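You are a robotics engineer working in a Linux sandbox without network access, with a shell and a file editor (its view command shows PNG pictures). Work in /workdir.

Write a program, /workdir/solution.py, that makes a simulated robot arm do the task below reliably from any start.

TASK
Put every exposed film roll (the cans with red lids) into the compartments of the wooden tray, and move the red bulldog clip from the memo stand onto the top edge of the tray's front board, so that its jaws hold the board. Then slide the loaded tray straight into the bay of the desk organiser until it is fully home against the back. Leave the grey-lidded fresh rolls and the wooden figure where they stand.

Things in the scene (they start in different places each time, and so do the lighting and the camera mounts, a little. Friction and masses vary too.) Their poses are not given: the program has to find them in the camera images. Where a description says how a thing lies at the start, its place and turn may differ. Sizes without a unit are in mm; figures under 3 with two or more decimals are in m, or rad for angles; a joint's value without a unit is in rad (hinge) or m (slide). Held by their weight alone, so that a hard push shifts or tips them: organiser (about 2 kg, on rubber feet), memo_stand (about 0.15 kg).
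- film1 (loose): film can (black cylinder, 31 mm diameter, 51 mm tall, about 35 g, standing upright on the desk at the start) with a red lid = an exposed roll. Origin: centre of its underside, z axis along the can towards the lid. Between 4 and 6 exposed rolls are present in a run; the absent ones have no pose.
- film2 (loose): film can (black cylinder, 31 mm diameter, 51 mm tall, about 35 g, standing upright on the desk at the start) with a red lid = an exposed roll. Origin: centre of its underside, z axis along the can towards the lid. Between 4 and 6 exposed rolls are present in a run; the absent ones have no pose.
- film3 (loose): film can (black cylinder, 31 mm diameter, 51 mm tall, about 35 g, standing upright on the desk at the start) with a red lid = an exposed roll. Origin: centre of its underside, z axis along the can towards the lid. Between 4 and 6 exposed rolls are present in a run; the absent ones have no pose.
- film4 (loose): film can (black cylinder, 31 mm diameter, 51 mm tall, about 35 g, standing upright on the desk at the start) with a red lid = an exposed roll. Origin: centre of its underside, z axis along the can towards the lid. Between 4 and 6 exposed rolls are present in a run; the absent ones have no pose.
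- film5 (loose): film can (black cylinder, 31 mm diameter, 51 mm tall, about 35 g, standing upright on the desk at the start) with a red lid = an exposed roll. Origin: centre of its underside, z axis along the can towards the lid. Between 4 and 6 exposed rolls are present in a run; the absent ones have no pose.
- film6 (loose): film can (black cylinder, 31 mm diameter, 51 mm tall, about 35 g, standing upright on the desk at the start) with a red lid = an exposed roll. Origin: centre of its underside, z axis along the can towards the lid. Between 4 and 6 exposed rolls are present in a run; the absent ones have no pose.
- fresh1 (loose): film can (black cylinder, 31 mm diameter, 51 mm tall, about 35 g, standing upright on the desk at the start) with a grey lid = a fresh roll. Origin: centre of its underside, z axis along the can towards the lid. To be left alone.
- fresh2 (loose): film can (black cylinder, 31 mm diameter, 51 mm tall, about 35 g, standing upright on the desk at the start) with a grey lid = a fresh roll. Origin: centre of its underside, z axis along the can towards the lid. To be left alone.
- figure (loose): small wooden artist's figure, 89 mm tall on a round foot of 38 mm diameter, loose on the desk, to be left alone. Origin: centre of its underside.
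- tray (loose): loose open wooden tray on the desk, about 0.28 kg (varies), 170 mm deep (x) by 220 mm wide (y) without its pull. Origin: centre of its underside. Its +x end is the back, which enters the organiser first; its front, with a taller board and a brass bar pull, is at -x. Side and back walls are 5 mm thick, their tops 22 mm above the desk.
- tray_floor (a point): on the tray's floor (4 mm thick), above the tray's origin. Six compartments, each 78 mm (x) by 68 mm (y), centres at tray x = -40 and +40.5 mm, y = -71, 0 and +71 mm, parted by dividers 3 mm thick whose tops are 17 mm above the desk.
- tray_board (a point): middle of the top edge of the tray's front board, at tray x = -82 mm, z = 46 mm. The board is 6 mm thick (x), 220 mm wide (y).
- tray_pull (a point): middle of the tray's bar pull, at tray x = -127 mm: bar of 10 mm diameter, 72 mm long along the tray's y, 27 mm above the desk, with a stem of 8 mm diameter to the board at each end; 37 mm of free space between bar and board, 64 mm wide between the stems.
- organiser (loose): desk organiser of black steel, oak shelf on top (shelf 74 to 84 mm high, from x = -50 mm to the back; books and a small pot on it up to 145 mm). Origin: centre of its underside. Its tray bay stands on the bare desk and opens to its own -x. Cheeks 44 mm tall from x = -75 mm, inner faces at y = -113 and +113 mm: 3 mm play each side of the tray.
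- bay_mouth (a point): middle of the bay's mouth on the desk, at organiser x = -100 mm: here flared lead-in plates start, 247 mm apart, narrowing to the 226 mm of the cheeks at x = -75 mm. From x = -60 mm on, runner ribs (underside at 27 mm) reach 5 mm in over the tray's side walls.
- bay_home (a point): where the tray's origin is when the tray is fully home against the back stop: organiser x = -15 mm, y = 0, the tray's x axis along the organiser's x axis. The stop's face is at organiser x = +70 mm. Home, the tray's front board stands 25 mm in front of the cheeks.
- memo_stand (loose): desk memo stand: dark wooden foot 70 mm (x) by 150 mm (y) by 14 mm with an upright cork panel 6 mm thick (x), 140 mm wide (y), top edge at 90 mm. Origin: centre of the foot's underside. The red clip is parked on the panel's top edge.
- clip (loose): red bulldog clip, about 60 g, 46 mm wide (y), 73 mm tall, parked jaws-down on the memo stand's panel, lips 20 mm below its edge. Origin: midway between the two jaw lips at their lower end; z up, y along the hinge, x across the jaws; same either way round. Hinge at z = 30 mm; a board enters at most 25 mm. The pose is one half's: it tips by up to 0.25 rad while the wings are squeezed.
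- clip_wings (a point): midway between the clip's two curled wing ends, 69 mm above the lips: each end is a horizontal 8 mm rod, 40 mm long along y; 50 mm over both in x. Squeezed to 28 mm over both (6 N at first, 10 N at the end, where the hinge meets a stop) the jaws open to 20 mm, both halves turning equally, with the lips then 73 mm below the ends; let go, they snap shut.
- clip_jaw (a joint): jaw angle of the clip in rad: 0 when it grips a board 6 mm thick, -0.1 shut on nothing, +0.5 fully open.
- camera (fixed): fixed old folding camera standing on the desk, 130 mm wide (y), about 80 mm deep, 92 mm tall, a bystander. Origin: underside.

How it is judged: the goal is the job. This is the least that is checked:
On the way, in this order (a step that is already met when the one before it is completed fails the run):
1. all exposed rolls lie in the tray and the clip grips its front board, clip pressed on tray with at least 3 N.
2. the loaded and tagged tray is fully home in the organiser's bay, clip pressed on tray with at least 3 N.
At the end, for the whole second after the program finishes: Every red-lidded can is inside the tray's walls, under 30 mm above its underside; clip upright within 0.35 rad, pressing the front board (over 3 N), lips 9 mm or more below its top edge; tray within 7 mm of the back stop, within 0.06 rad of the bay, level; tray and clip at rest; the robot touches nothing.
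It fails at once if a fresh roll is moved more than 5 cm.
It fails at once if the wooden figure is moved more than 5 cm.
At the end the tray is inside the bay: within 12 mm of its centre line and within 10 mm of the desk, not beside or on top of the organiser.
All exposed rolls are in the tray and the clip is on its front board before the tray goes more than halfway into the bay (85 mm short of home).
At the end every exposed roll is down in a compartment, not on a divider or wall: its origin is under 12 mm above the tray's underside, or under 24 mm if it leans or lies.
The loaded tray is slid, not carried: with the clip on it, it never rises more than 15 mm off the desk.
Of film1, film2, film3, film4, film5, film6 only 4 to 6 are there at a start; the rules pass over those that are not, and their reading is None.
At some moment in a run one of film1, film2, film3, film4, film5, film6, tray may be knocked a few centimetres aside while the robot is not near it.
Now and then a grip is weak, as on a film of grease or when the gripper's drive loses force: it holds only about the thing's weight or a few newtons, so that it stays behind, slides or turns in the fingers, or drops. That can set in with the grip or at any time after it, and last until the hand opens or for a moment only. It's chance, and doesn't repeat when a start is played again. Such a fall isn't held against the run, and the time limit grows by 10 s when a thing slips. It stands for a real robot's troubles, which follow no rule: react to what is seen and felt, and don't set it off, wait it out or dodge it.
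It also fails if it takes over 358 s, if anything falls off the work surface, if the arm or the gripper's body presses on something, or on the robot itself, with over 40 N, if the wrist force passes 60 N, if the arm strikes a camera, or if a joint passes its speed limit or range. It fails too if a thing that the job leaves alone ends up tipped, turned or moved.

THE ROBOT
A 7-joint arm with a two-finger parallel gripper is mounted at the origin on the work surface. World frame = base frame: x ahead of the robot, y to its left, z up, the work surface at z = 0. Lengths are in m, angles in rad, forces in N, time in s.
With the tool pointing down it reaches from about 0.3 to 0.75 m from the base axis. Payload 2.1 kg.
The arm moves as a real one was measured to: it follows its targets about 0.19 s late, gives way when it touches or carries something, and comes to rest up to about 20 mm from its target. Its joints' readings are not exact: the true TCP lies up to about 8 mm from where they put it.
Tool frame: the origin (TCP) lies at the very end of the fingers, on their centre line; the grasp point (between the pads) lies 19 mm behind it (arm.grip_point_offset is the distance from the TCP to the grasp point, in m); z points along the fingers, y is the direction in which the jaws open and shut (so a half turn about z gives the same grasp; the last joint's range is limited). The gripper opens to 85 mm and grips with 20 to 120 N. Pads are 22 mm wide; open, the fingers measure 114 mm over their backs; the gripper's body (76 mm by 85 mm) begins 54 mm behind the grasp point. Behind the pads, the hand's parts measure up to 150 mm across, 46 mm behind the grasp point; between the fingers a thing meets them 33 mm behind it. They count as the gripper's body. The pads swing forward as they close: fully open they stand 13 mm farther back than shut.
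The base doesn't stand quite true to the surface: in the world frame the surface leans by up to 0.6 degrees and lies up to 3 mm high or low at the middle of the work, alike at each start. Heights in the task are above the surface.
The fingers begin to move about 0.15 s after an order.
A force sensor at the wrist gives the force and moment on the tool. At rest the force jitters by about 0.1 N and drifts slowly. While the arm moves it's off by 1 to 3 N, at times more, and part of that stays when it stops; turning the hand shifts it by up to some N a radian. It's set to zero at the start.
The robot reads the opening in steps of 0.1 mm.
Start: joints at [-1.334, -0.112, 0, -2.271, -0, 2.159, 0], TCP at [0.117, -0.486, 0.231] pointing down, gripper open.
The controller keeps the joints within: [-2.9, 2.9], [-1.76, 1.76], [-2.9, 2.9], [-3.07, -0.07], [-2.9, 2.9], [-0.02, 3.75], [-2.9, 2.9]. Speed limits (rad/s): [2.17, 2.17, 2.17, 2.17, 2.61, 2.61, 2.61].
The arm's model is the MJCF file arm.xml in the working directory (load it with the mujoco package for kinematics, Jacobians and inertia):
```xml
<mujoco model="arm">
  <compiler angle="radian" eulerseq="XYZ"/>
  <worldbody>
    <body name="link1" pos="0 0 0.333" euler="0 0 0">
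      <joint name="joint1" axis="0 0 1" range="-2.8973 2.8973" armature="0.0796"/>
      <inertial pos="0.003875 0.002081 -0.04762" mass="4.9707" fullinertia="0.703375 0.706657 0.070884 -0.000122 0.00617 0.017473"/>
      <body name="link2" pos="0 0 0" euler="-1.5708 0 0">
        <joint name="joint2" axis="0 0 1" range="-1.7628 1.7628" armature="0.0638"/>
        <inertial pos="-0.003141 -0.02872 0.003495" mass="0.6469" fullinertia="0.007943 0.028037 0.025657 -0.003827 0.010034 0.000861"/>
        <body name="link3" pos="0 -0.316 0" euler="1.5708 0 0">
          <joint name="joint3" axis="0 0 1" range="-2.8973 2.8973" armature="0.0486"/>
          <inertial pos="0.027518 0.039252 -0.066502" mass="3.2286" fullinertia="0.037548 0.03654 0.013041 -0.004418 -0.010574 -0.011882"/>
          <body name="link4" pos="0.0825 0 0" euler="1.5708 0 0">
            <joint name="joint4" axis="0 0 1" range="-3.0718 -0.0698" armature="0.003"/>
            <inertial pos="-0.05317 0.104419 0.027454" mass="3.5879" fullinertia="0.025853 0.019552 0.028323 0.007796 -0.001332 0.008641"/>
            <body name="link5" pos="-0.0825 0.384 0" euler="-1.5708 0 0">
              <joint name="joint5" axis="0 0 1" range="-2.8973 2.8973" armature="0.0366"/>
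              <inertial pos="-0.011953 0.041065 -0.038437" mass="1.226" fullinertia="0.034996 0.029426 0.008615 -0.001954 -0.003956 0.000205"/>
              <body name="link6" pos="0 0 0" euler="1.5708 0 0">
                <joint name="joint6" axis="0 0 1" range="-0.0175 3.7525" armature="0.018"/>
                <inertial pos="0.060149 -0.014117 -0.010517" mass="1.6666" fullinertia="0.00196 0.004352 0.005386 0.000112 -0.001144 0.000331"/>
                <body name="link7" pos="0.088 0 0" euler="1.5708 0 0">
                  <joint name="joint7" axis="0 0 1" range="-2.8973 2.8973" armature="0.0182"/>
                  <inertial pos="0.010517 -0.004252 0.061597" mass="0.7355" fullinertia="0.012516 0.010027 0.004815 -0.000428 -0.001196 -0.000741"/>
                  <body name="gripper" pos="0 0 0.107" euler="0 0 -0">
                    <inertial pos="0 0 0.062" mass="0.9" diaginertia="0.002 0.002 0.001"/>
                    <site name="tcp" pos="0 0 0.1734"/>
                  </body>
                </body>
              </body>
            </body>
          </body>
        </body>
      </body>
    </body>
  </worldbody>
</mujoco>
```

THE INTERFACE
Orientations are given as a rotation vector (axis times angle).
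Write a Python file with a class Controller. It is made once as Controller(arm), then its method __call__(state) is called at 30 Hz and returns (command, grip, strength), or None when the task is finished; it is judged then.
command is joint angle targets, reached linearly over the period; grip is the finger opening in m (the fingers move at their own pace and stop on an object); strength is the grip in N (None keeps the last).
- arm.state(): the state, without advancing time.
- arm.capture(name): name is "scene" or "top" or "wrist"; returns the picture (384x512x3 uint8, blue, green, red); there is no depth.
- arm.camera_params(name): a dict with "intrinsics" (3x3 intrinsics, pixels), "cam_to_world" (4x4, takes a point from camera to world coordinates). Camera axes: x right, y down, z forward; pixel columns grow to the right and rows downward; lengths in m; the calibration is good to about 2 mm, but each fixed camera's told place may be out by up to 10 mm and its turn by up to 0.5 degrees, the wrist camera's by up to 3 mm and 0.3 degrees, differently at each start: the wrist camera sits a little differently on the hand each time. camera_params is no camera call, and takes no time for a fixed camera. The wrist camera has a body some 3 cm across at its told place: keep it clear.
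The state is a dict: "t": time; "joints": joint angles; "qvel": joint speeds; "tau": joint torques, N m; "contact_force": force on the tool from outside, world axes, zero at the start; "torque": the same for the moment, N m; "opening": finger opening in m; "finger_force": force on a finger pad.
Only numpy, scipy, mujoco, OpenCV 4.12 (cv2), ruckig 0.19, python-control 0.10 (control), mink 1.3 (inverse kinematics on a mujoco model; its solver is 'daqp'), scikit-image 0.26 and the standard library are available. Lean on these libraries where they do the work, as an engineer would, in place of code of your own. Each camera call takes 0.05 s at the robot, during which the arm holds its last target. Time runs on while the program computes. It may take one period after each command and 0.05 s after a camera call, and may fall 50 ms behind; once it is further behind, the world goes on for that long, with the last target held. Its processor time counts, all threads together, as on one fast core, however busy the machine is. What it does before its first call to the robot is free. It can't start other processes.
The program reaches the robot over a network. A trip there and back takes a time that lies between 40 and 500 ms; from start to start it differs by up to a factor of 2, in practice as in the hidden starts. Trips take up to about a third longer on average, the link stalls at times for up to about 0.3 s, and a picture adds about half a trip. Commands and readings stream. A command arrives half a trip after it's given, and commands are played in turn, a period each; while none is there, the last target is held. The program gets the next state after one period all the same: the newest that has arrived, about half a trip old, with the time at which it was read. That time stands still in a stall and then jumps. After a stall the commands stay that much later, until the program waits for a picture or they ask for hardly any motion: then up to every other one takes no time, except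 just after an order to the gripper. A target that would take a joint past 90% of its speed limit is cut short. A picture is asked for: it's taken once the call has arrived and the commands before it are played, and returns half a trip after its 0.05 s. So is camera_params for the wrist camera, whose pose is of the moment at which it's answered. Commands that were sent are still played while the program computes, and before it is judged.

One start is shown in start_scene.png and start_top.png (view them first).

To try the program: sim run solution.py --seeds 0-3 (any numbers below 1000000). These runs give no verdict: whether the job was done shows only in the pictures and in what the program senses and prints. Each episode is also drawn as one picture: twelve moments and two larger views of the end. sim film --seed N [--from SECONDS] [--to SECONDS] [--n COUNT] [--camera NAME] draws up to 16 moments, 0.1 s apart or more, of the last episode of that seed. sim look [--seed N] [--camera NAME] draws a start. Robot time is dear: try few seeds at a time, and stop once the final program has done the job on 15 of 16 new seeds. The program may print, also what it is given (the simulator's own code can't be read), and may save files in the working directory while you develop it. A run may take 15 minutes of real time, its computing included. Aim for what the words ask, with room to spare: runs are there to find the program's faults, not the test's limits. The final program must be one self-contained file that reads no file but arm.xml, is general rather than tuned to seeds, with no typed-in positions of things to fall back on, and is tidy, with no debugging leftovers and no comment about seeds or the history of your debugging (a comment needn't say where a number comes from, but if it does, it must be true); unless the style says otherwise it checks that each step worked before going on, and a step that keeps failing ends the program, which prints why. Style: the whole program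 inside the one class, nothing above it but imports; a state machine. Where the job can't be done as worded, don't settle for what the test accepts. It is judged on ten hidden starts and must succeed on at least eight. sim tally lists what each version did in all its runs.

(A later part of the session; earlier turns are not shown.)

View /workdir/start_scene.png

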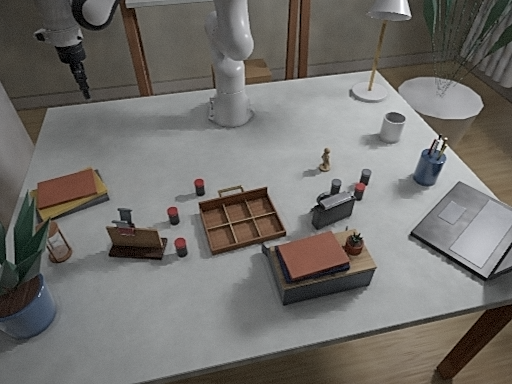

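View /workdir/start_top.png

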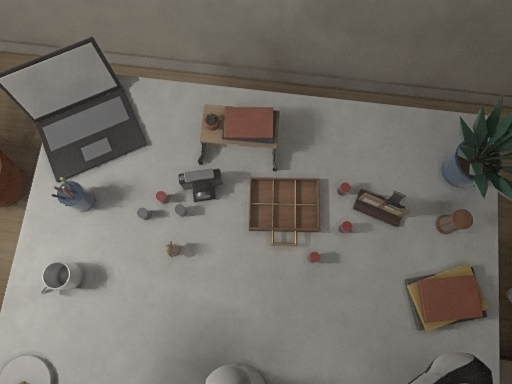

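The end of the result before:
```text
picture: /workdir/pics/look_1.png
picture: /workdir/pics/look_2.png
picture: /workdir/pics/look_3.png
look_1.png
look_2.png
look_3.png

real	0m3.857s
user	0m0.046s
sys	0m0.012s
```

```bash
cd /workdir; for s in 2 3 4 5 6 7 8 9 10 11 12 13; do sim look --seed $s --camera top; done; python -c "
import cv2,numpy as np
print([cv2.imread(f'pics/look_{i}.png').shape for i in range(1,5)])
ims=[cv2.imread(f'pics/look_{i}.png') for i in range(4,16)]
ims=[cv2.resize(i,(512,384)) for i in ims]
cv2.imwrite('/tmp/m.png',np.vstack([np.hstack(ims[i:i+3]) for i in range(0,12,3)]))
cv2.imwrite('/tmp/m2.png',np.hstack([cv2.resize(cv2.imread(f'pics/look_{i}.png'),(512,384)) for i in range(1,4)]))
"
```

View /tmp/m.png

View /tmp/m2.png

```text
picture: /workdir/pics/look_4.png
picture: /workdir/pics/look_5.png
picture: /workdir/pics/look_6.png
picture: /workdir/pics/look_7.png
picture: /workdir/pics/look_8.png
picture: /workdir/pics/look_9.png
picture: /workdir/pics/look_10.png
picture: /workdir/pics/look_11.png
picture: /workdir/pics/look_12.png
picture: /workdir/pics/look_13.png
picture: /workdir/pics/look_14.png
picture: /workdir/pics/look_15.png
[(384, 512, 3), (384, 512, 3), (384, 512, 3), (384, 512, 3)]
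```

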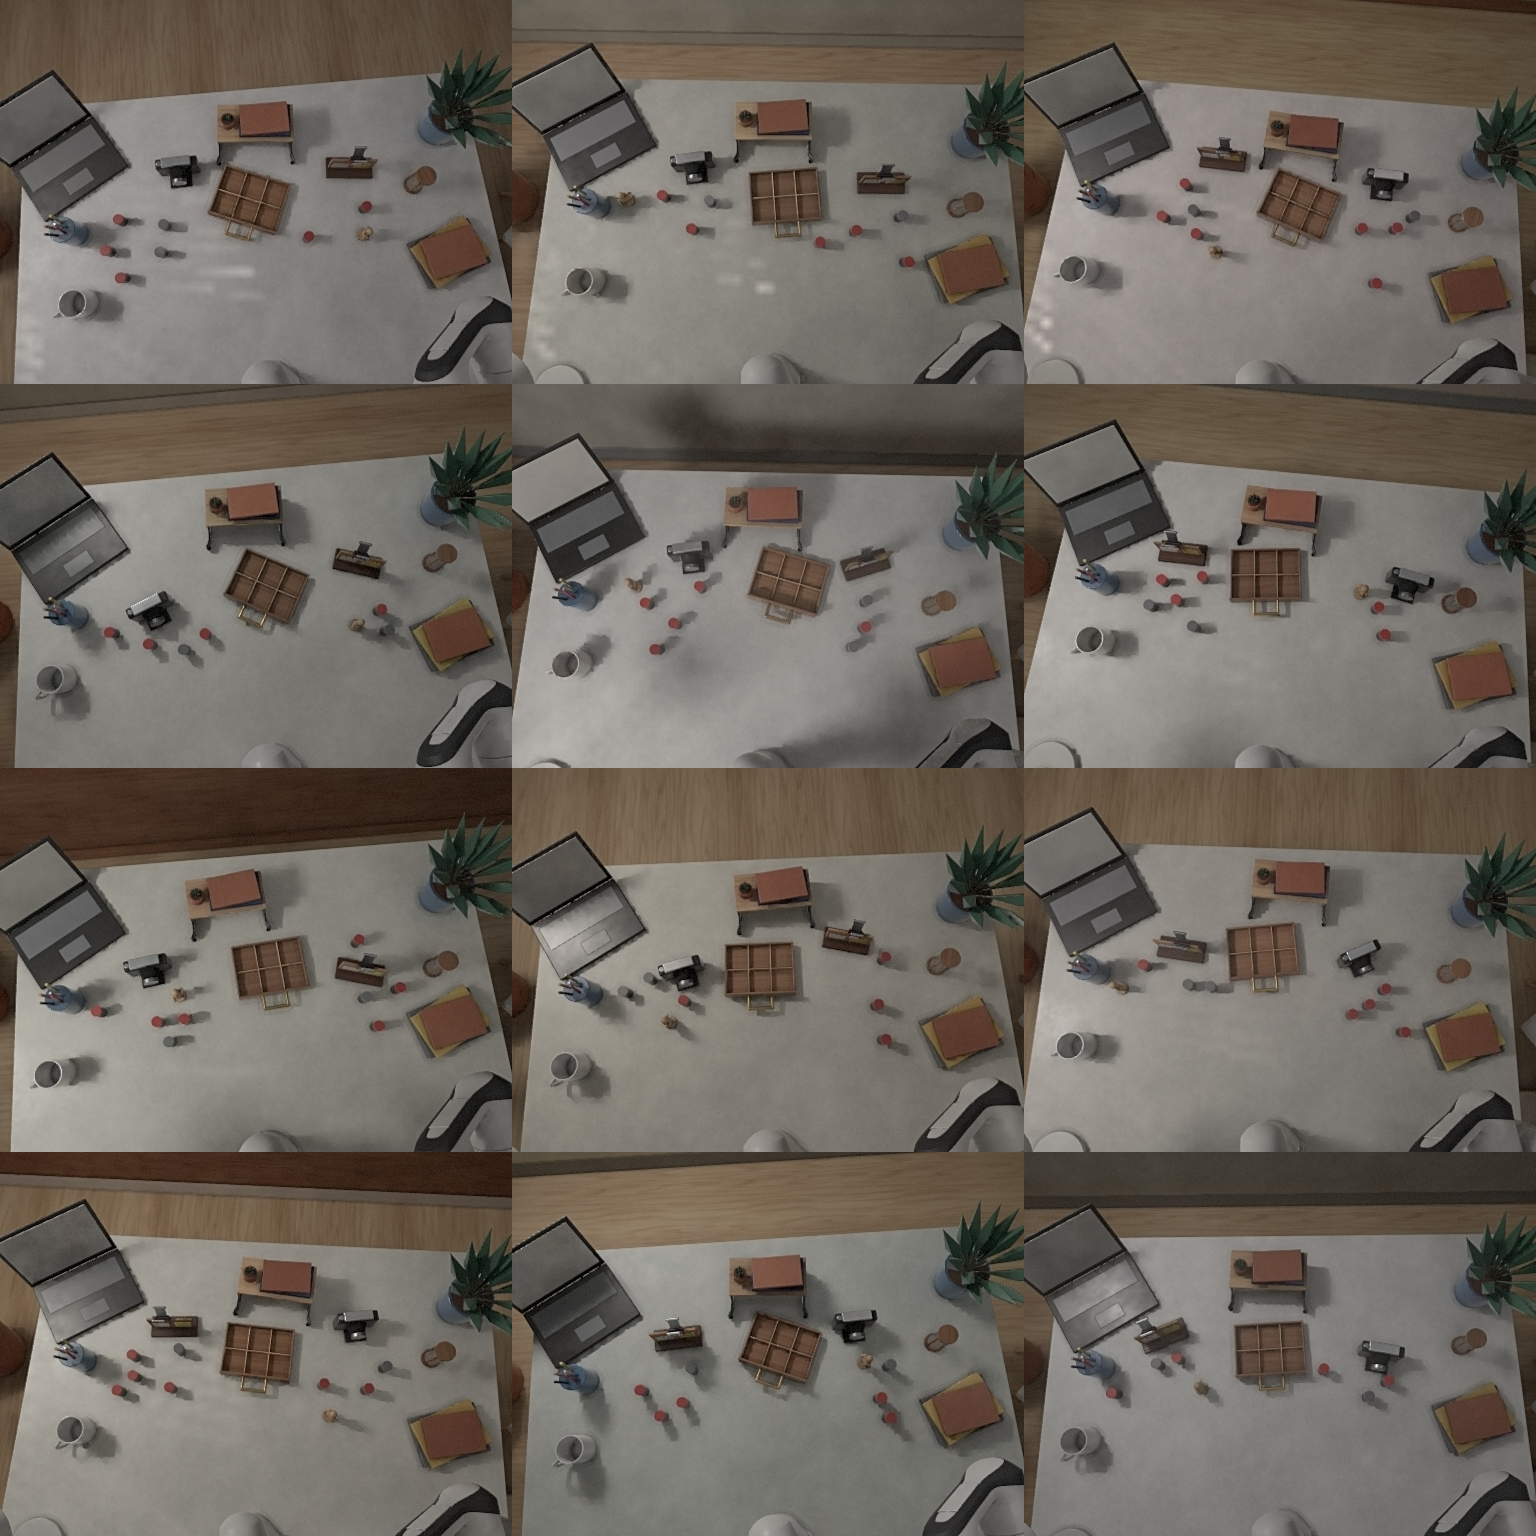

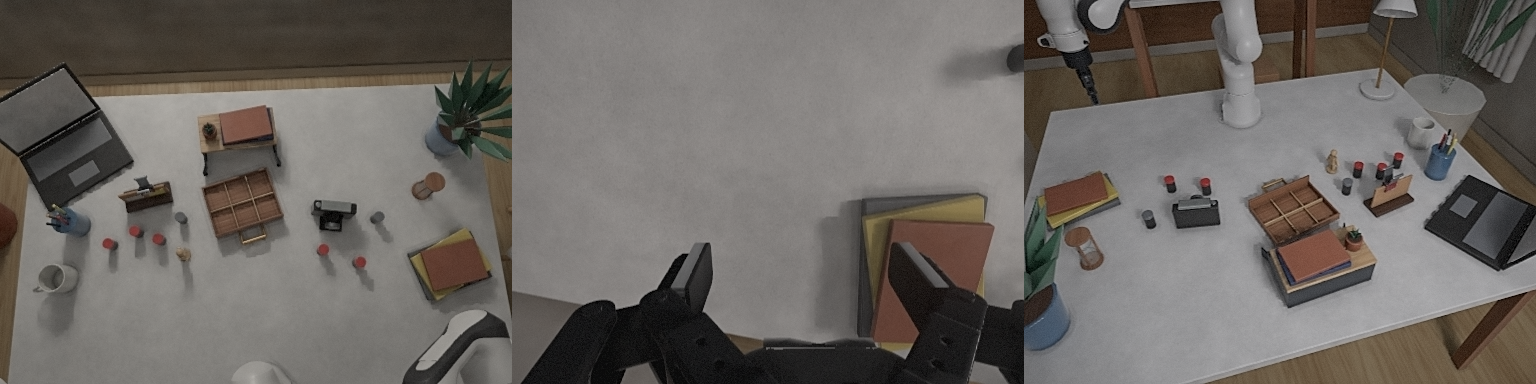

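```bash
mkdir -p /workdir/dev/d; cd /workdir; cat > dev/probe1.py <<'E'
import numpy as np, mujoco, mink, cv2, pickle
from scipy.spatial.transform import Rotation as Rot
class Controller:
    def __init__(s,arm):
        s.arm=arm; s.m=mujoco.MjModel.from_xml_path('arm.xml'); s.cfg=mink.Configuration(s.m); s.d=mujoco.MjData(s.m)
        s.task=mink.FrameTask('tcp','site',1.0,0.5); s.post=mink.PostureTask(s.m,1e-3)
        s.log=[]; s.pics=[]; s.g=s.run(); s.grip=0.085
    def fk(s,q):
        s.d.qpos[:]=q; mujoco.mj_kinematics(s.m,s.d); T=np.eye(4); T[:3,:3]=s.d.site_xmat[0].reshape(3,3); T[:3,3]=s.d.site_xpos[0]; return T
    def ik(s,p,yaw,q):
        R=Rot.from_euler('z',yaw).as_matrix()@np.diag([1,-1,-1.])
        s.task.set_target(mink.SE3.from_rotation_and_translation(mink.SO3.from_matrix(R),np.array(p)))
        s.cfg.update(q); t=q.copy(); t[2]=0; s.post.set_target(t)
        for i in range(3):
            v=mink.solve_ik(s.cfg,[s.task,s.post],1.,'daqp',1e-8); s.cfg.integrate_inplace(v,1.)
        return s.cfg.q.copy()
    def move(s,p,yaw,T):
        a=s.x.copy(); b=np.r_[p,yaw]; n=int(T*30)
        for i in range(1,n+1):
            u=i/n; u=u**3*(10-15*u+6*u*u); s.x=a+(b-a)*u; s.q=s.ik(s.x[:3],s.x[3],s.q); yield
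    def wait(s,T):
        for i in range(int(T*30)): yield
    def snap(s,n):
        t0=s.arm.state()['t']; im=s.arm.capture(n); t1=s.arm.state()['t']; cp=s.arm.camera_params(n); st=s.arm.state()
        s.pics.append(dict(name=n,im=im,cp=cp,st=st,T=s.fk(st['joints'])))
        print(n,t0,t1,st['t'],np.round(s.fk(st['joints'])[:3,3]-s.x[:3],4))
    def run(s):
        s.q=np.array(s.st['joints']); T=s.fk(s.q); s.x=np.r_[T[:3,3],np.arctan2(T[1,0],T[0,0])]; print(T,s.st, s.arm.grip_point_offset)
        s.snap('top'); s.snap('scene'); s.snap('wrist')
        for p,y,T in [((.35,-.3,.28),-1.0,2),((.45,-.25,.25),0,2),((.45,0,.25),0,2),((.6,0,.28),0,2),((.45,.25,.25),0,2),((.45,.25,.25),1.57,2),((.45,0,.2),1.57,2),((.45,0,.2),-1.57,4),((.45,-.3,.22),-1.57,2)]:
            yield from s.move(p,y,T); yield from s.wait(1.2); s.snap('wrist')
        s.snap('top')
        yield from s.move((.4,0,.2),0,3); yield from s.wait(1)
        for g in [.06,.04,.028,.0,.085]:
            s.grip=g; yield from s.wait(1.5); s.snap('wrist')
        for d in [(.04,0,0),(-.04,0,0),(0,.04,0),(0,-.04,0),(0,0,-.04),(0,0,.04)]:
            yield from s.move(s.x[:3]+d,0,2.5); yield from s.wait(.7)
        pickle.dump((s.log,s.pics),open('dev/d/probe1.pkl','wb'))
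    def __call__(s,st):
        s.st=st
        try: next(s.g)
        except StopIteration: return None
        s.log.append(dict(st,cmd=s.q.copy(),x=s.x.copy(),grip=s.grip))
        return s.q,s.grip,40
E
time sim run dev/probe1.py --seeds 0; ls dev/d pics
```

```text
seed 0: ran (68.95 s)
  peaks (forces smoothed over 0.04 s; joint_speed as a share of its limit): {'wrist_N': 1.54, 'joint_speed': 0.56}
  printed:
    [[ 2.34569656e-01 -9.72098213e-01 -1.46277780e-03  1.17201970e-01]
     [-9.72079217e-01 -2.34574217e-01  6.07724701e-03 -4.85612793e-01]
     [-6.25081091e-03 -3.60184813e-06 -9.99980463e-01  2.28178733e-01]
     [ 0.00000000e+00  0.00000000e+00  0.00000000e+00  1.00000000e+00]] {'t': 0.0, 'joints': array([-1.33401684e+00, -1.04765679e-01,  3.29460660e-05, -2.27017311e+00,
           -6.73321504e-08,  2.15915657e+00,  3.24963542e-05]), 'qvel': array([-7.01105089e-04, -3.07625785e-05, -1.06234063e-03, -5.72274550e-05,
            3.56136213e-05,  6.39919086e-04,  1.69335827e-04]), 'tau': array([  0.20207927, -27.05031741,   0.11910013,  22.97266088,
             0.57971526,   2.62406482,   0.02996992]), 'contact_force': array([0., 0., 0.]), 'torque': array([-0.00200866, -0.00129928, -0.00302135]), 'finger_force': 0.0, 'opening': 0.08536500000000001} 0.0187
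    top 0.0 0.175 0.175 [ 0. -0.  0.]
    scene 0.175 0.3917 0.3917 [-0. -0. -0.]
    wrist 0.3917 0.6083 0.7333 [ 0. -0.  0.]
    wrist 3.9333 4.1917 4.3083 [ 0.0016 -0.0036 -0.0093]
    wrist 7.5083 7.7583 7.8667 [-0.0054  0.0041 -0.0048]
    wrist 11.05 11.2917 11.4083 [ 0.0037 -0.0019 -0.0054]
    wrist 14.5917 14.8417 14.975 [ 0.0002 -0.0011 -0.0065]
    wrist 18.175 18.4167 18.525 [ 0.0047  0.001  -0.0062]
    wrist 21.7333 21.9583 22.0917 [ 0.0035  0.0025 -0.0066]
    wrist 25.3 25.5333 25.65 [ 0.0019  0.0032 -0.0062]
    wrist 30.85 31.1 31.2167 [ 0.003  0.001 -0.006]
    wrist 34.4167 34.6667 34.7917 [ 0.0011  0.0021 -0.0062]
    top 34.7917 35.0167 35.0167 [ 0.0011  0.0021 -0.0062]
    wrist 40.5167 40.7417 40.875 [ 0.0026  0.0001 -0.0053]
    wrist 42.3833 42.6167 42.7417 [ 0.0026  0.0001 -0.0053]
    wrist 44.25 44.5 44.6167 [ 0.0026  0.0001 -0.0053]
    wrist 46.1167 46.3417 46.4667 [ 0.0026  0.0001 -0.0053]
    wrist 47.9667 48.2083 48.3333 [ 0.0026  0.0001 -0.0053]
seed 0 drawn, picture: /workdir/pics/film_1_0.png
1 run
dev/d:
probe1.pkl

pics:
film_1_0.png
look_1.png
look_10.png
look_11.png
look_12.png
look_13.png
look_14.png
look_15.png
look_2.png
look_3.png
look_4.png
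look_5.png
look_6.png
look_7.png
look_8.png
look_9.png

real	1m24.419s
user	0m0.058s
sys	0m0.011s
```

```bash
cd /workdir; cat > dev/a1.py <<'E'
import pickle,numpy as np,cv2
from scipy.spatial.transform import Rotation as Rot
np.set_printoptions(precision=4,suppress=True,linewidth=160)
log,pics=pickle.load(open('dev/d/probe1.pkl','rb'))
for p in pics[:3]: print(p['name'],p['cp'])
for p in pics:
    if p['name']=='wrist':
        X=np.linalg.inv(p['T'])@p['cp']['cam_to_world']; print(X[:3,3],Rot.from_matrix(X[:3,:3]).as_rotvec(),p['st']['contact_force'],p['st']['opening'])
ims=[p['im'] for p in pics]; print(len(ims))
ims=ims[:2]+ims[3:]+[ims[0]]*2
cv2.imwrite('/tmp/m.png',np.vstack([np.hstack(ims[i:i+3]) for i in range(0,12,3)]))
cv2.imwrite('/tmp/m2.png',np.vstack([np.hstack(ims[i:i+3]) for i in range(12,18,3)]))
E
python dev/a1.py; python -c "import matplotlib"
```

View /tmp/m.png

View /tmp/m2.png

View /workdir/pics/film_1_0.png

```text
top {'intrinsics': array([[395.9172,   0.    , 259.3498],
       [  0.    , 395.9172, 198.7194],
       [  0.    ,   0.    ,   1.    ]]), 'cam_to_world': array([[-0.0271, -0.9764,  0.2141,  0.2957],
       [-0.9996,  0.0275, -0.001 , -0.0126],
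       [-0.0049, -0.2141, -0.9768,  1.2247],
       [ 0.    ,  0.    ,  0.    ,  1.    ]])}
scene {'intrinsics': array([[374.9347,   0.    , 254.9538],
       [  0.    , 374.9347, 187.2875],
       [  0.    ,   0.    ,   1.    ]]), 'cam_to_world': array([[ 0.2342,  0.6916, -0.6833,  1.2782],
       [ 0.9722, -0.1613,  0.1699, -0.1843],
       [ 0.0073, -0.7041, -0.7101,  0.8903],
       [ 0.    ,  0.    ,  0.    ,  1.    ]])}
wrist {'intrinsics': array([[302.1972,   0.    , 263.5609],
       [  0.    , 302.1972, 185.9913],
       [  0.    ,   0.    ,   1.    ]]), 'cam_to_world': array([[ 0.972 ,  0.2248,  0.0678,  0.0877],
       [ 0.2348, -0.9307, -0.2805, -0.4157],
       [ 0.    ,  0.2886, -0.9575,  0.3702],
       [ 0.    ,  0.    ,  0.    ,  1.    ]])}
[-0.0758  0.0123 -0.1415] [-0.2346  0.2347 -1.5582] [-0.1183  0.0363 -0.1118] 0.08536500000000001
[-0.0758  0.0123 -0.1415] [-0.2346  0.2347 -1.5583] [-1.7901  0.1043 -0.3525] 0.08505
[-0.0758  0.0123 -0.1415] [-0.2346  0.2347 -1.5583] [-5.8528 -2.7365  0.0465] 0.08505
[-0.0758  0.0123 -0.1415] [-0.2346  0.2347 -1.5583] [-5.6395 -3.1403  0.2222] 0.08505
[-0.0758  0.0123 -0.1415] [-0.2346  0.2347 -1.5583] [-5.8554 -2.8867 -0.0186] 0.08505
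[-0.0758  0.0123 -0.1415] [-0.2346  0.2346 -1.5582] [-5.9072 -3.1263  0.1802] 0.08505
[-0.0758  0.0123 -0.1415] [-0.2347  0.2347 -1.5582] [-3.233  -9.5487  0.301 ] 0.08505
[-0.0758  0.0123 -0.1415] [-0.2346  0.2347 -1.5582] [-3.2455 -9.6023  0.1308] 0.08505
[-0.0758  0.0123 -0.1415] [-0.2347  0.2347 -1.5582] [ 1.1512 -0.154   0.2586] 0.08505
[-0.0758  0.0123 -0.1415] [-0.2346  0.2347 -1.5583] [ 1.2152 -0.0049  0.1454] 0.08505
[-0.0758  0.0123 -0.1415] [-0.2347  0.2347 -1.5583] [-5.8528 -2.658   0.5205] 0.059955
[-0.0758  0.0123 -0.1415] [-0.2346  0.2346 -1.5582] [-5.5183 -2.9063  0.2951] 0.040005
[-0.0758  0.0123 -0.1415] [-0.2347  0.2347 -1.5583] [-5.3746 -2.6864  0.2889] 0.028035
[-0.0758  0.0123 -0.1415] [-0.2346  0.2347 -1.5583] [-5.1587 -2.7763  0.2079] 0.0
[-0.0758  0.0123 -0.1415] [-0.2346  0.2347 -1.5583] [-5.428  -2.9286  0.5122] 0.084945
18
```

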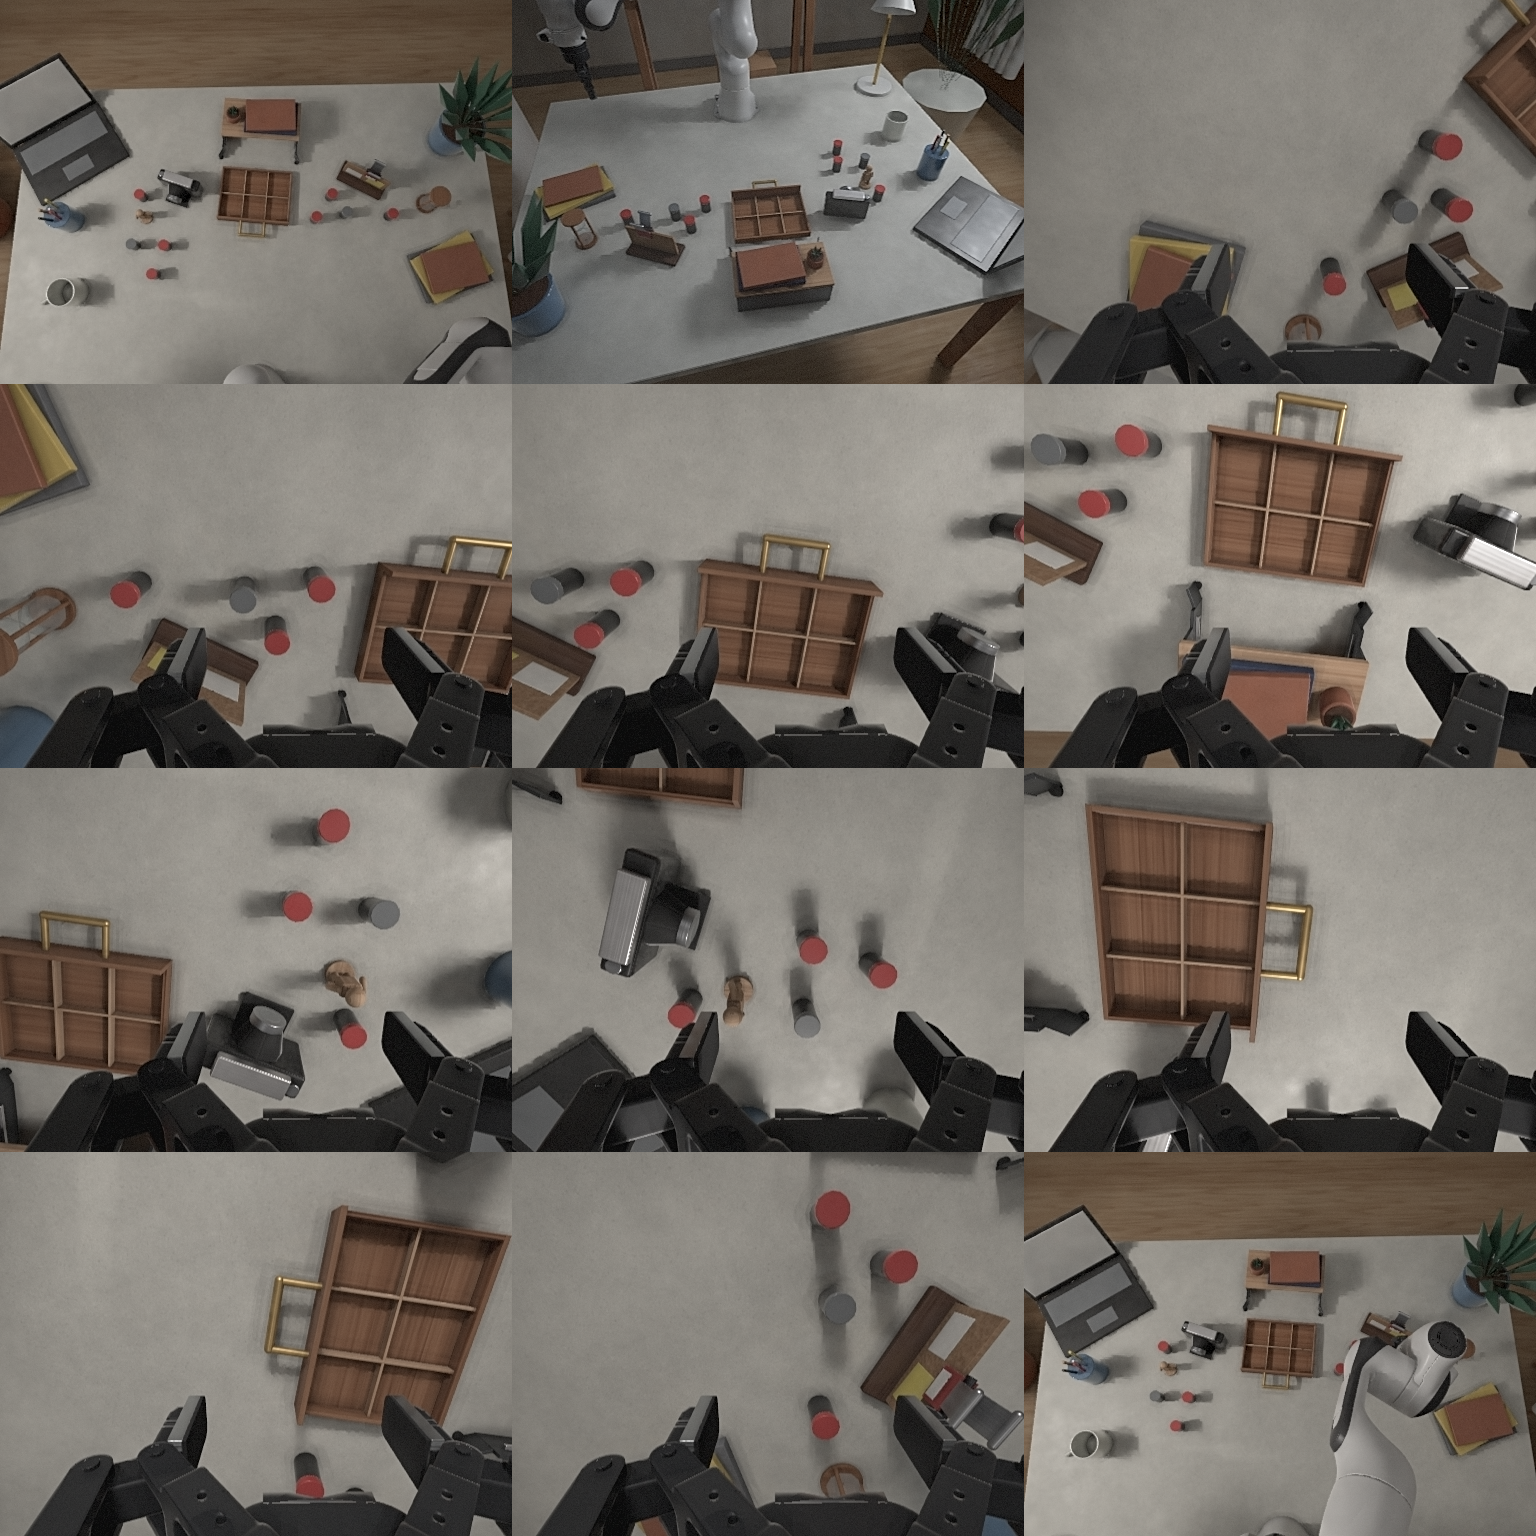

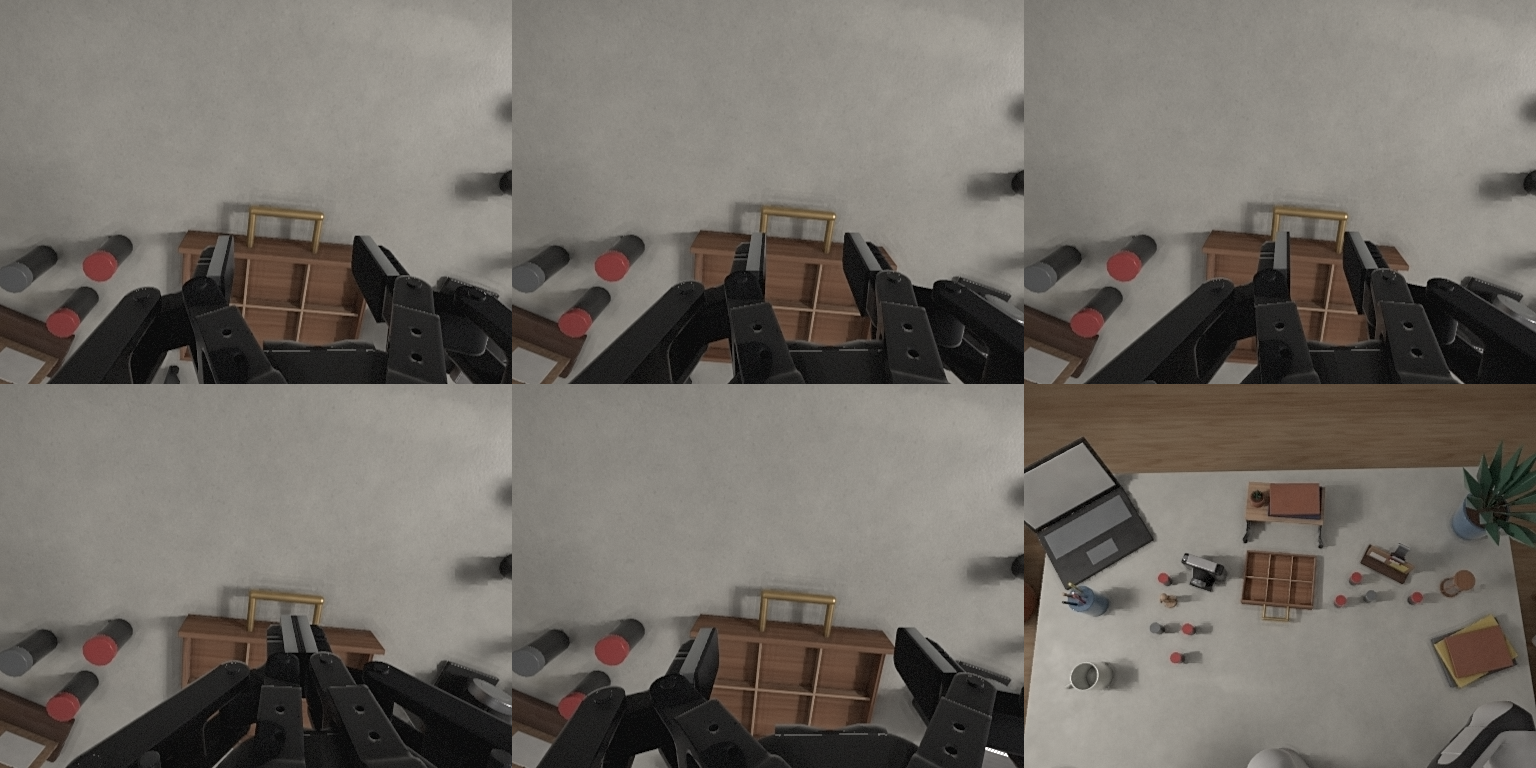

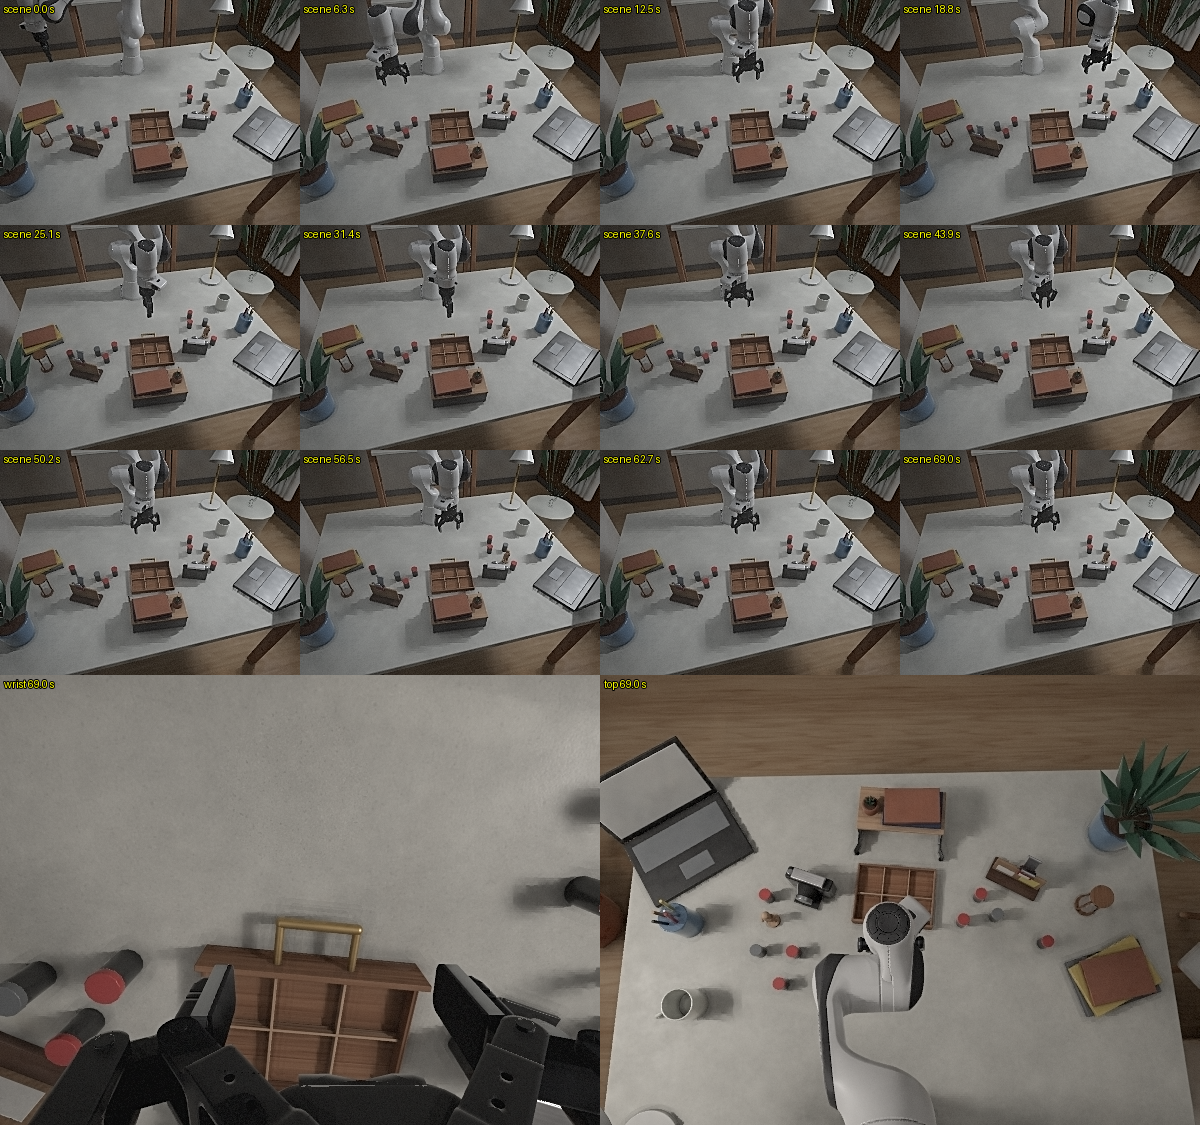

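```bash
cd /workdir; cat > dev/a2.py <<'E'
import pickle,numpy as np,mujoco
import matplotlib; matplotlib.use('Agg'); import matplotlib.pyplot as plt
np.set_printoptions(precision=4,suppress=True,linewidth=160)
log,pics=pickle.load(open('dev/d/probe1.pkl','rb'))
g=lambda k:np.array([l[k] for l in log])
t=g('t');q=g('joints');c=g('cmd');tau=g('tau');qd=g('qvel')
m=mujoco.MjModel.from_xml_path('arm.xml');d=mujoco.MjData(m)
G=[];P=[]
for a,b in zip(q,qd):
    d.qpos[:]=a;d.qvel[:]=b;mujoco.mj_forward(m,d);G.append(d.qfrc_bias.copy());P.append(d.site_xpos[0].copy())
G=np.array(G);P=np.array(P)
f,ax=plt.subplots(7,3,figsize=(20,14))
for j in range(7):
    ax[j,0].plot(t[9:],c[:-9,j]-q[9:,j]);ax[j,0].set_ylim(-.04,.04);ax[j,0].grid();ax[j,1].plot(t,qd[:,j]);ax[j,2].plot(t,tau[:,j]-G[:,j])
plt.tight_layout();plt.savefig('/tmp/p.png',dpi=80)
f,ax=plt.subplots(5,1,figsize=(20,14));k=t>48
for j in range(3): ax[j].plot(t[k],P[k,j],t[k],g('x')[k,j]);ax[j].grid()
ax[3].plot(t,g('contact_force'));k=(t>38)&(t<49);ax[4].plot(t[k],g('opening')[k],t[k],g('grip')[k])
plt.tight_layout();plt.savefig('/tmp/p2.png',dpi=80)
E
python dev/a2.py
```

View /tmp/p.png

View /tmp/p2.png

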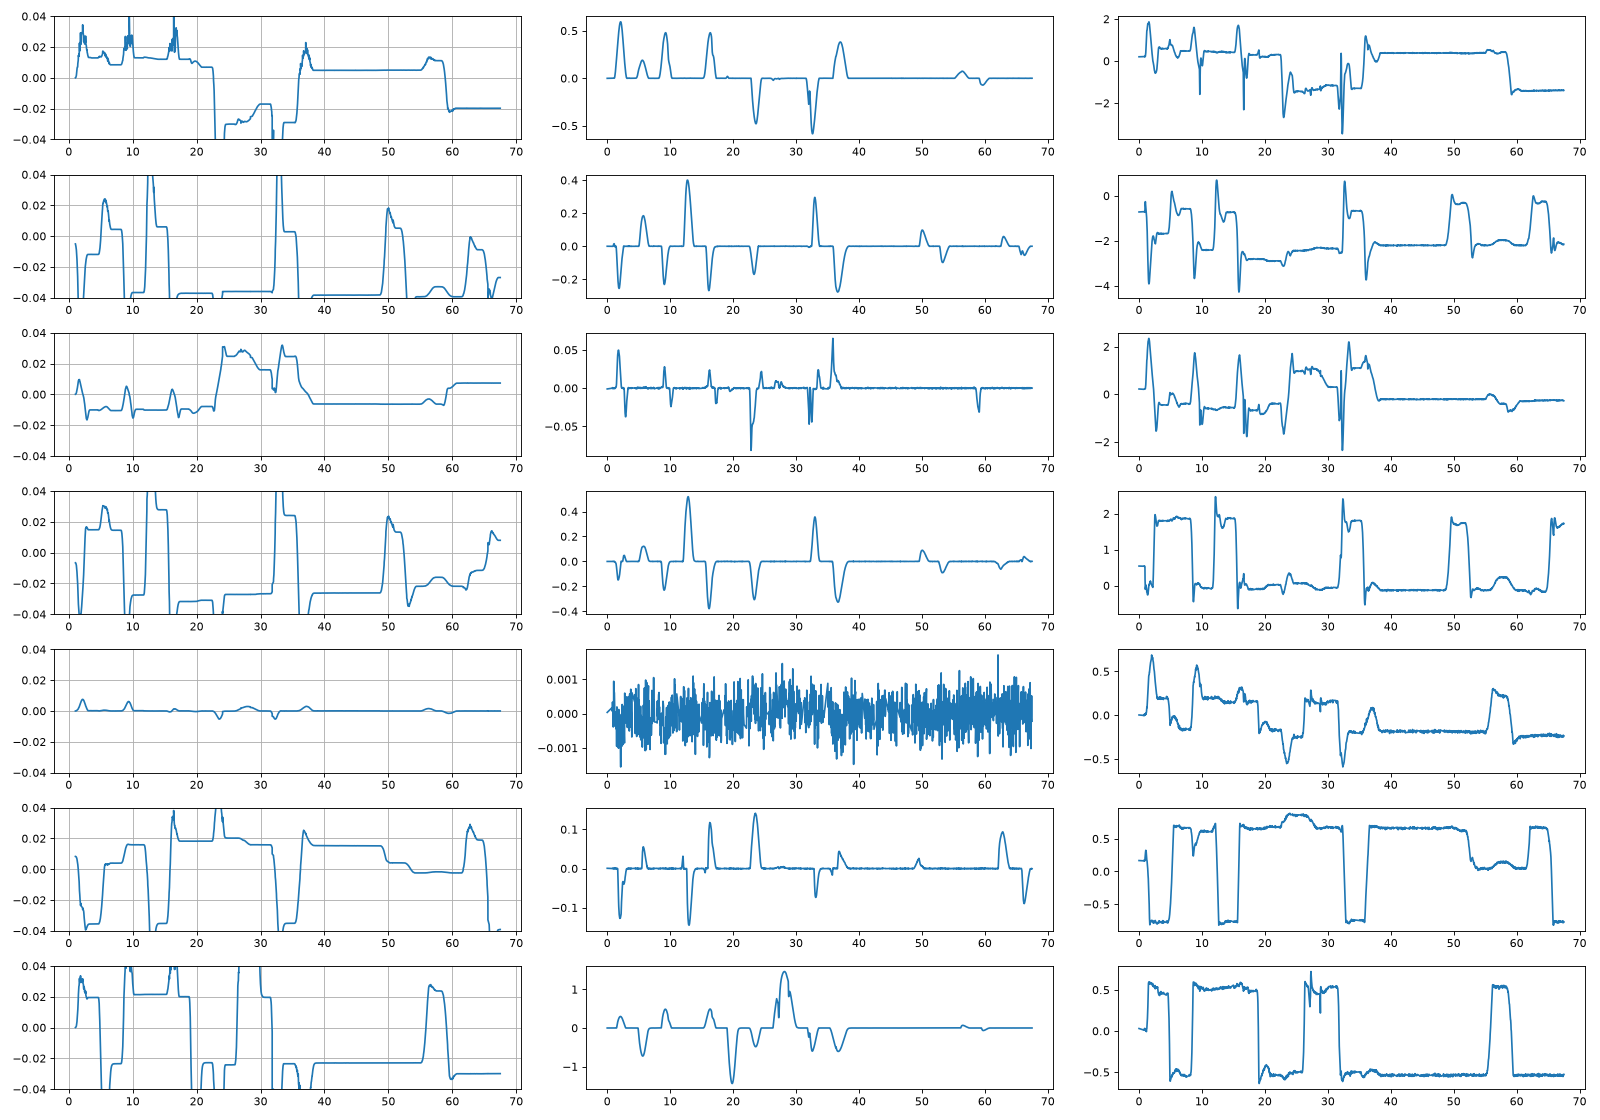

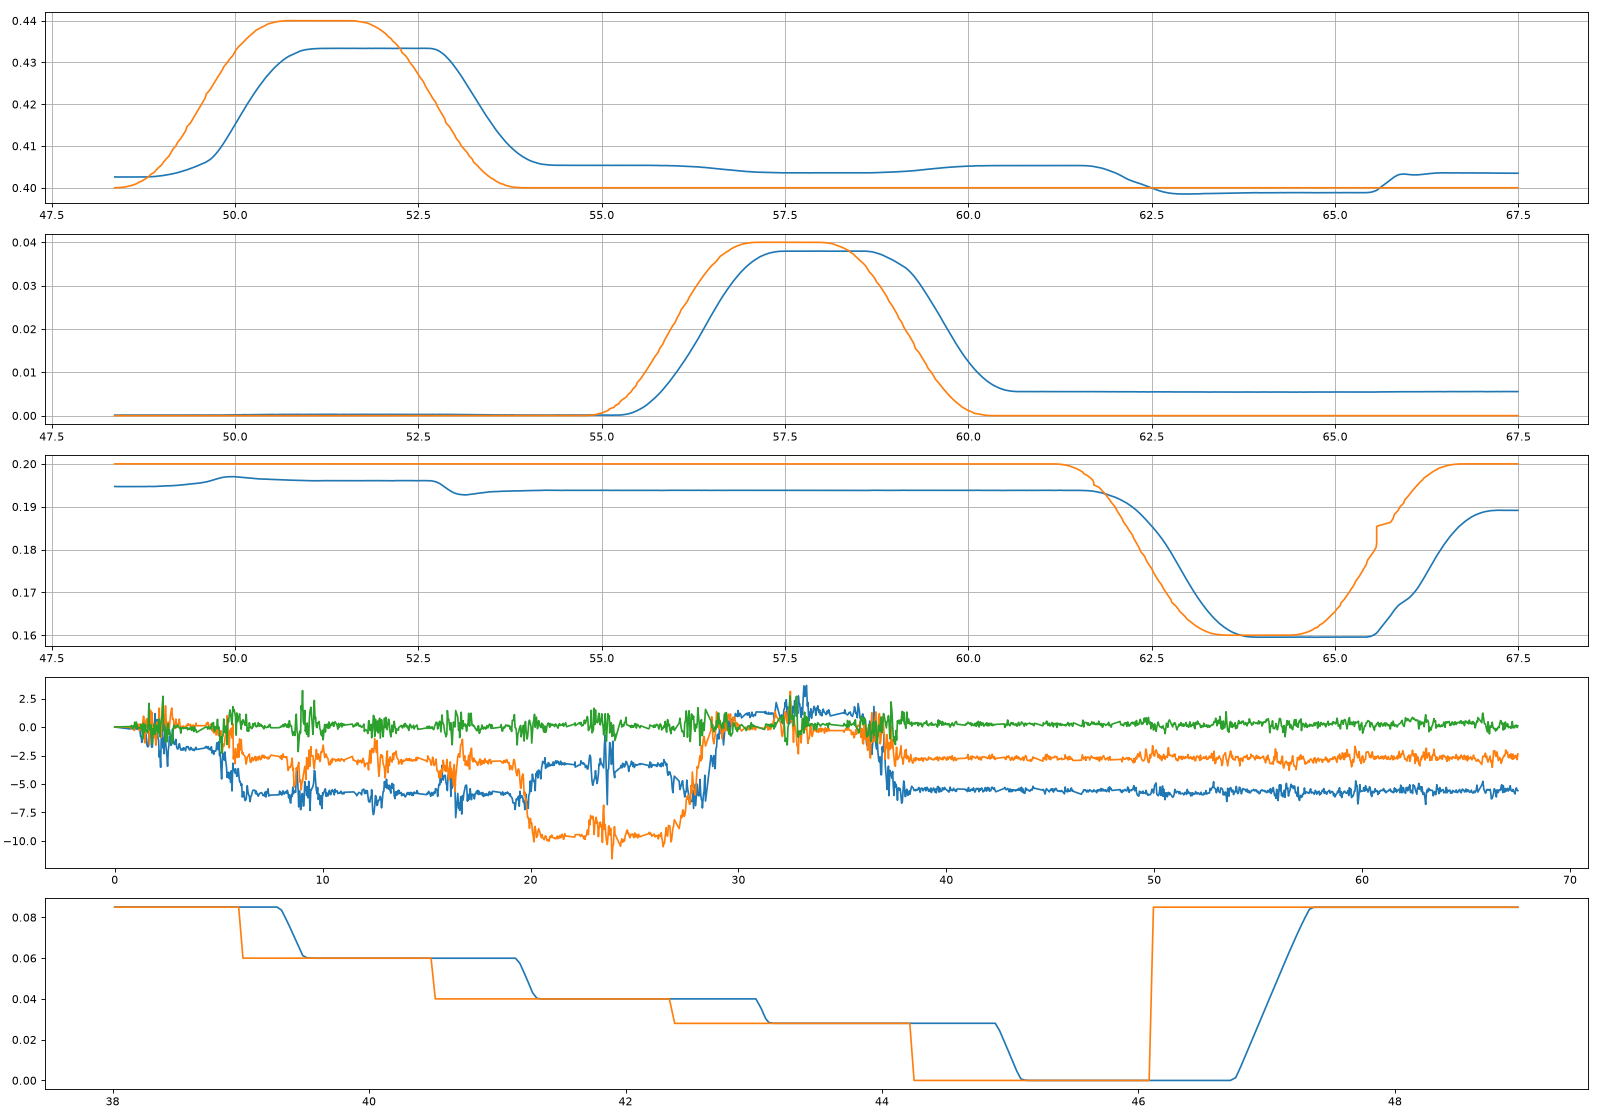

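```bash
cd /workdir; cat > dev/a3.py <<'E'
import pickle,numpy as np,mujoco
from scipy.optimize import least_squares
np.set_printoptions(precision=3,suppress=True,linewidth=160)
log,pics=pickle.load(open('dev/d/probe1.pkl','rb'))
g=lambda k:np.array([l[k] for l in log])
t=g('t');q=g('joints');c=g('cmd');tau=g('tau');qd=g('qvel')
m=mujoco.MjModel.from_xml_path('arm.xml');d=mujoco.MjData(m)
G=[];J=[]
for a,b in zip(q,qd):
    d.qpos[:]=a;d.qvel[:]=b;mujoco.mj_forward(m,d);G.append(d.qfrc_bias.copy());j=np.zeros((6,7));mujoco.mj_jacSite(m,d,j[:3],j[3:],0);J.append(j)
G=np.array(G);J=np.array(J)
k=[i for i in range(20,len(t)) if np.abs(c[i-20]-c[i]).max()<1e-4 and np.abs(qd[i]).max()<.003]
print(len(k))
def res(p):
    Kq=p[:7];kx,kr,off,mass=p[7:11];b=p[11:18]
    r=[]
    for i in k[::4]:
        j=J[i].copy(); j[:3]+=np.cross(j[3:].T,[0,0,off]).T
        K=np.diag(Kq)+kx*j[:3].T@j[:3]+kr*j[3:].T@j[3:]
        r.append(K@(c[i]-q[i])+b-mass*J[i][2]-(tau[i]-G[i]))
    return np.ravel(r)
s=least_squares(res,np.r_[40,30,50,25,35,25,10,400,15,.17,0,np.zeros(7)]);print(s.x,np.std(s.fun.reshape(-1,7),0))
for j in range(7):
    for sg in (1,-1):
        kk=(qd[:,j]*sg>.01)&(qd[:,j]*sg<.15); print(j,sg,np.percentile((tau-G)[kk,j],[25,50,75]) if kk.any() else None)
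E
python dev/a3.py
```

```text
435
[ 39.47   32.73   51.033  25.331  -7.906  25.404  10.067 382.584  14.927   0.162  -0.615  -0.054   0.602  -0.091  -0.227   0.005  -0.033   0.022] [0.061 0.015 0.068 0.014 0.01  0.011 0.008]
0 1 [0.19  0.421 0.772]
0 -1 [-1.546 -1.381 -1.34 ]
1 1 [-0.753 -0.34  -0.1  ]
1 -1 [-2.634 -2.246 -2.109]
2 1 [1.067 1.349 1.568]
2 -1 [-1.272 -0.846 -0.657]
3 1 [1.682 1.778 1.882]
3 -1 [-0.156 -0.088  0.02 ]
4 1 None
4 -1 None
5 1 [0.673 0.688 0.704]
5 -1 [-0.79  -0.776 -0.762]
6 1 [0.524 0.534 0.547]
6 -1 [-0.547 -0.536 -0.523]
```

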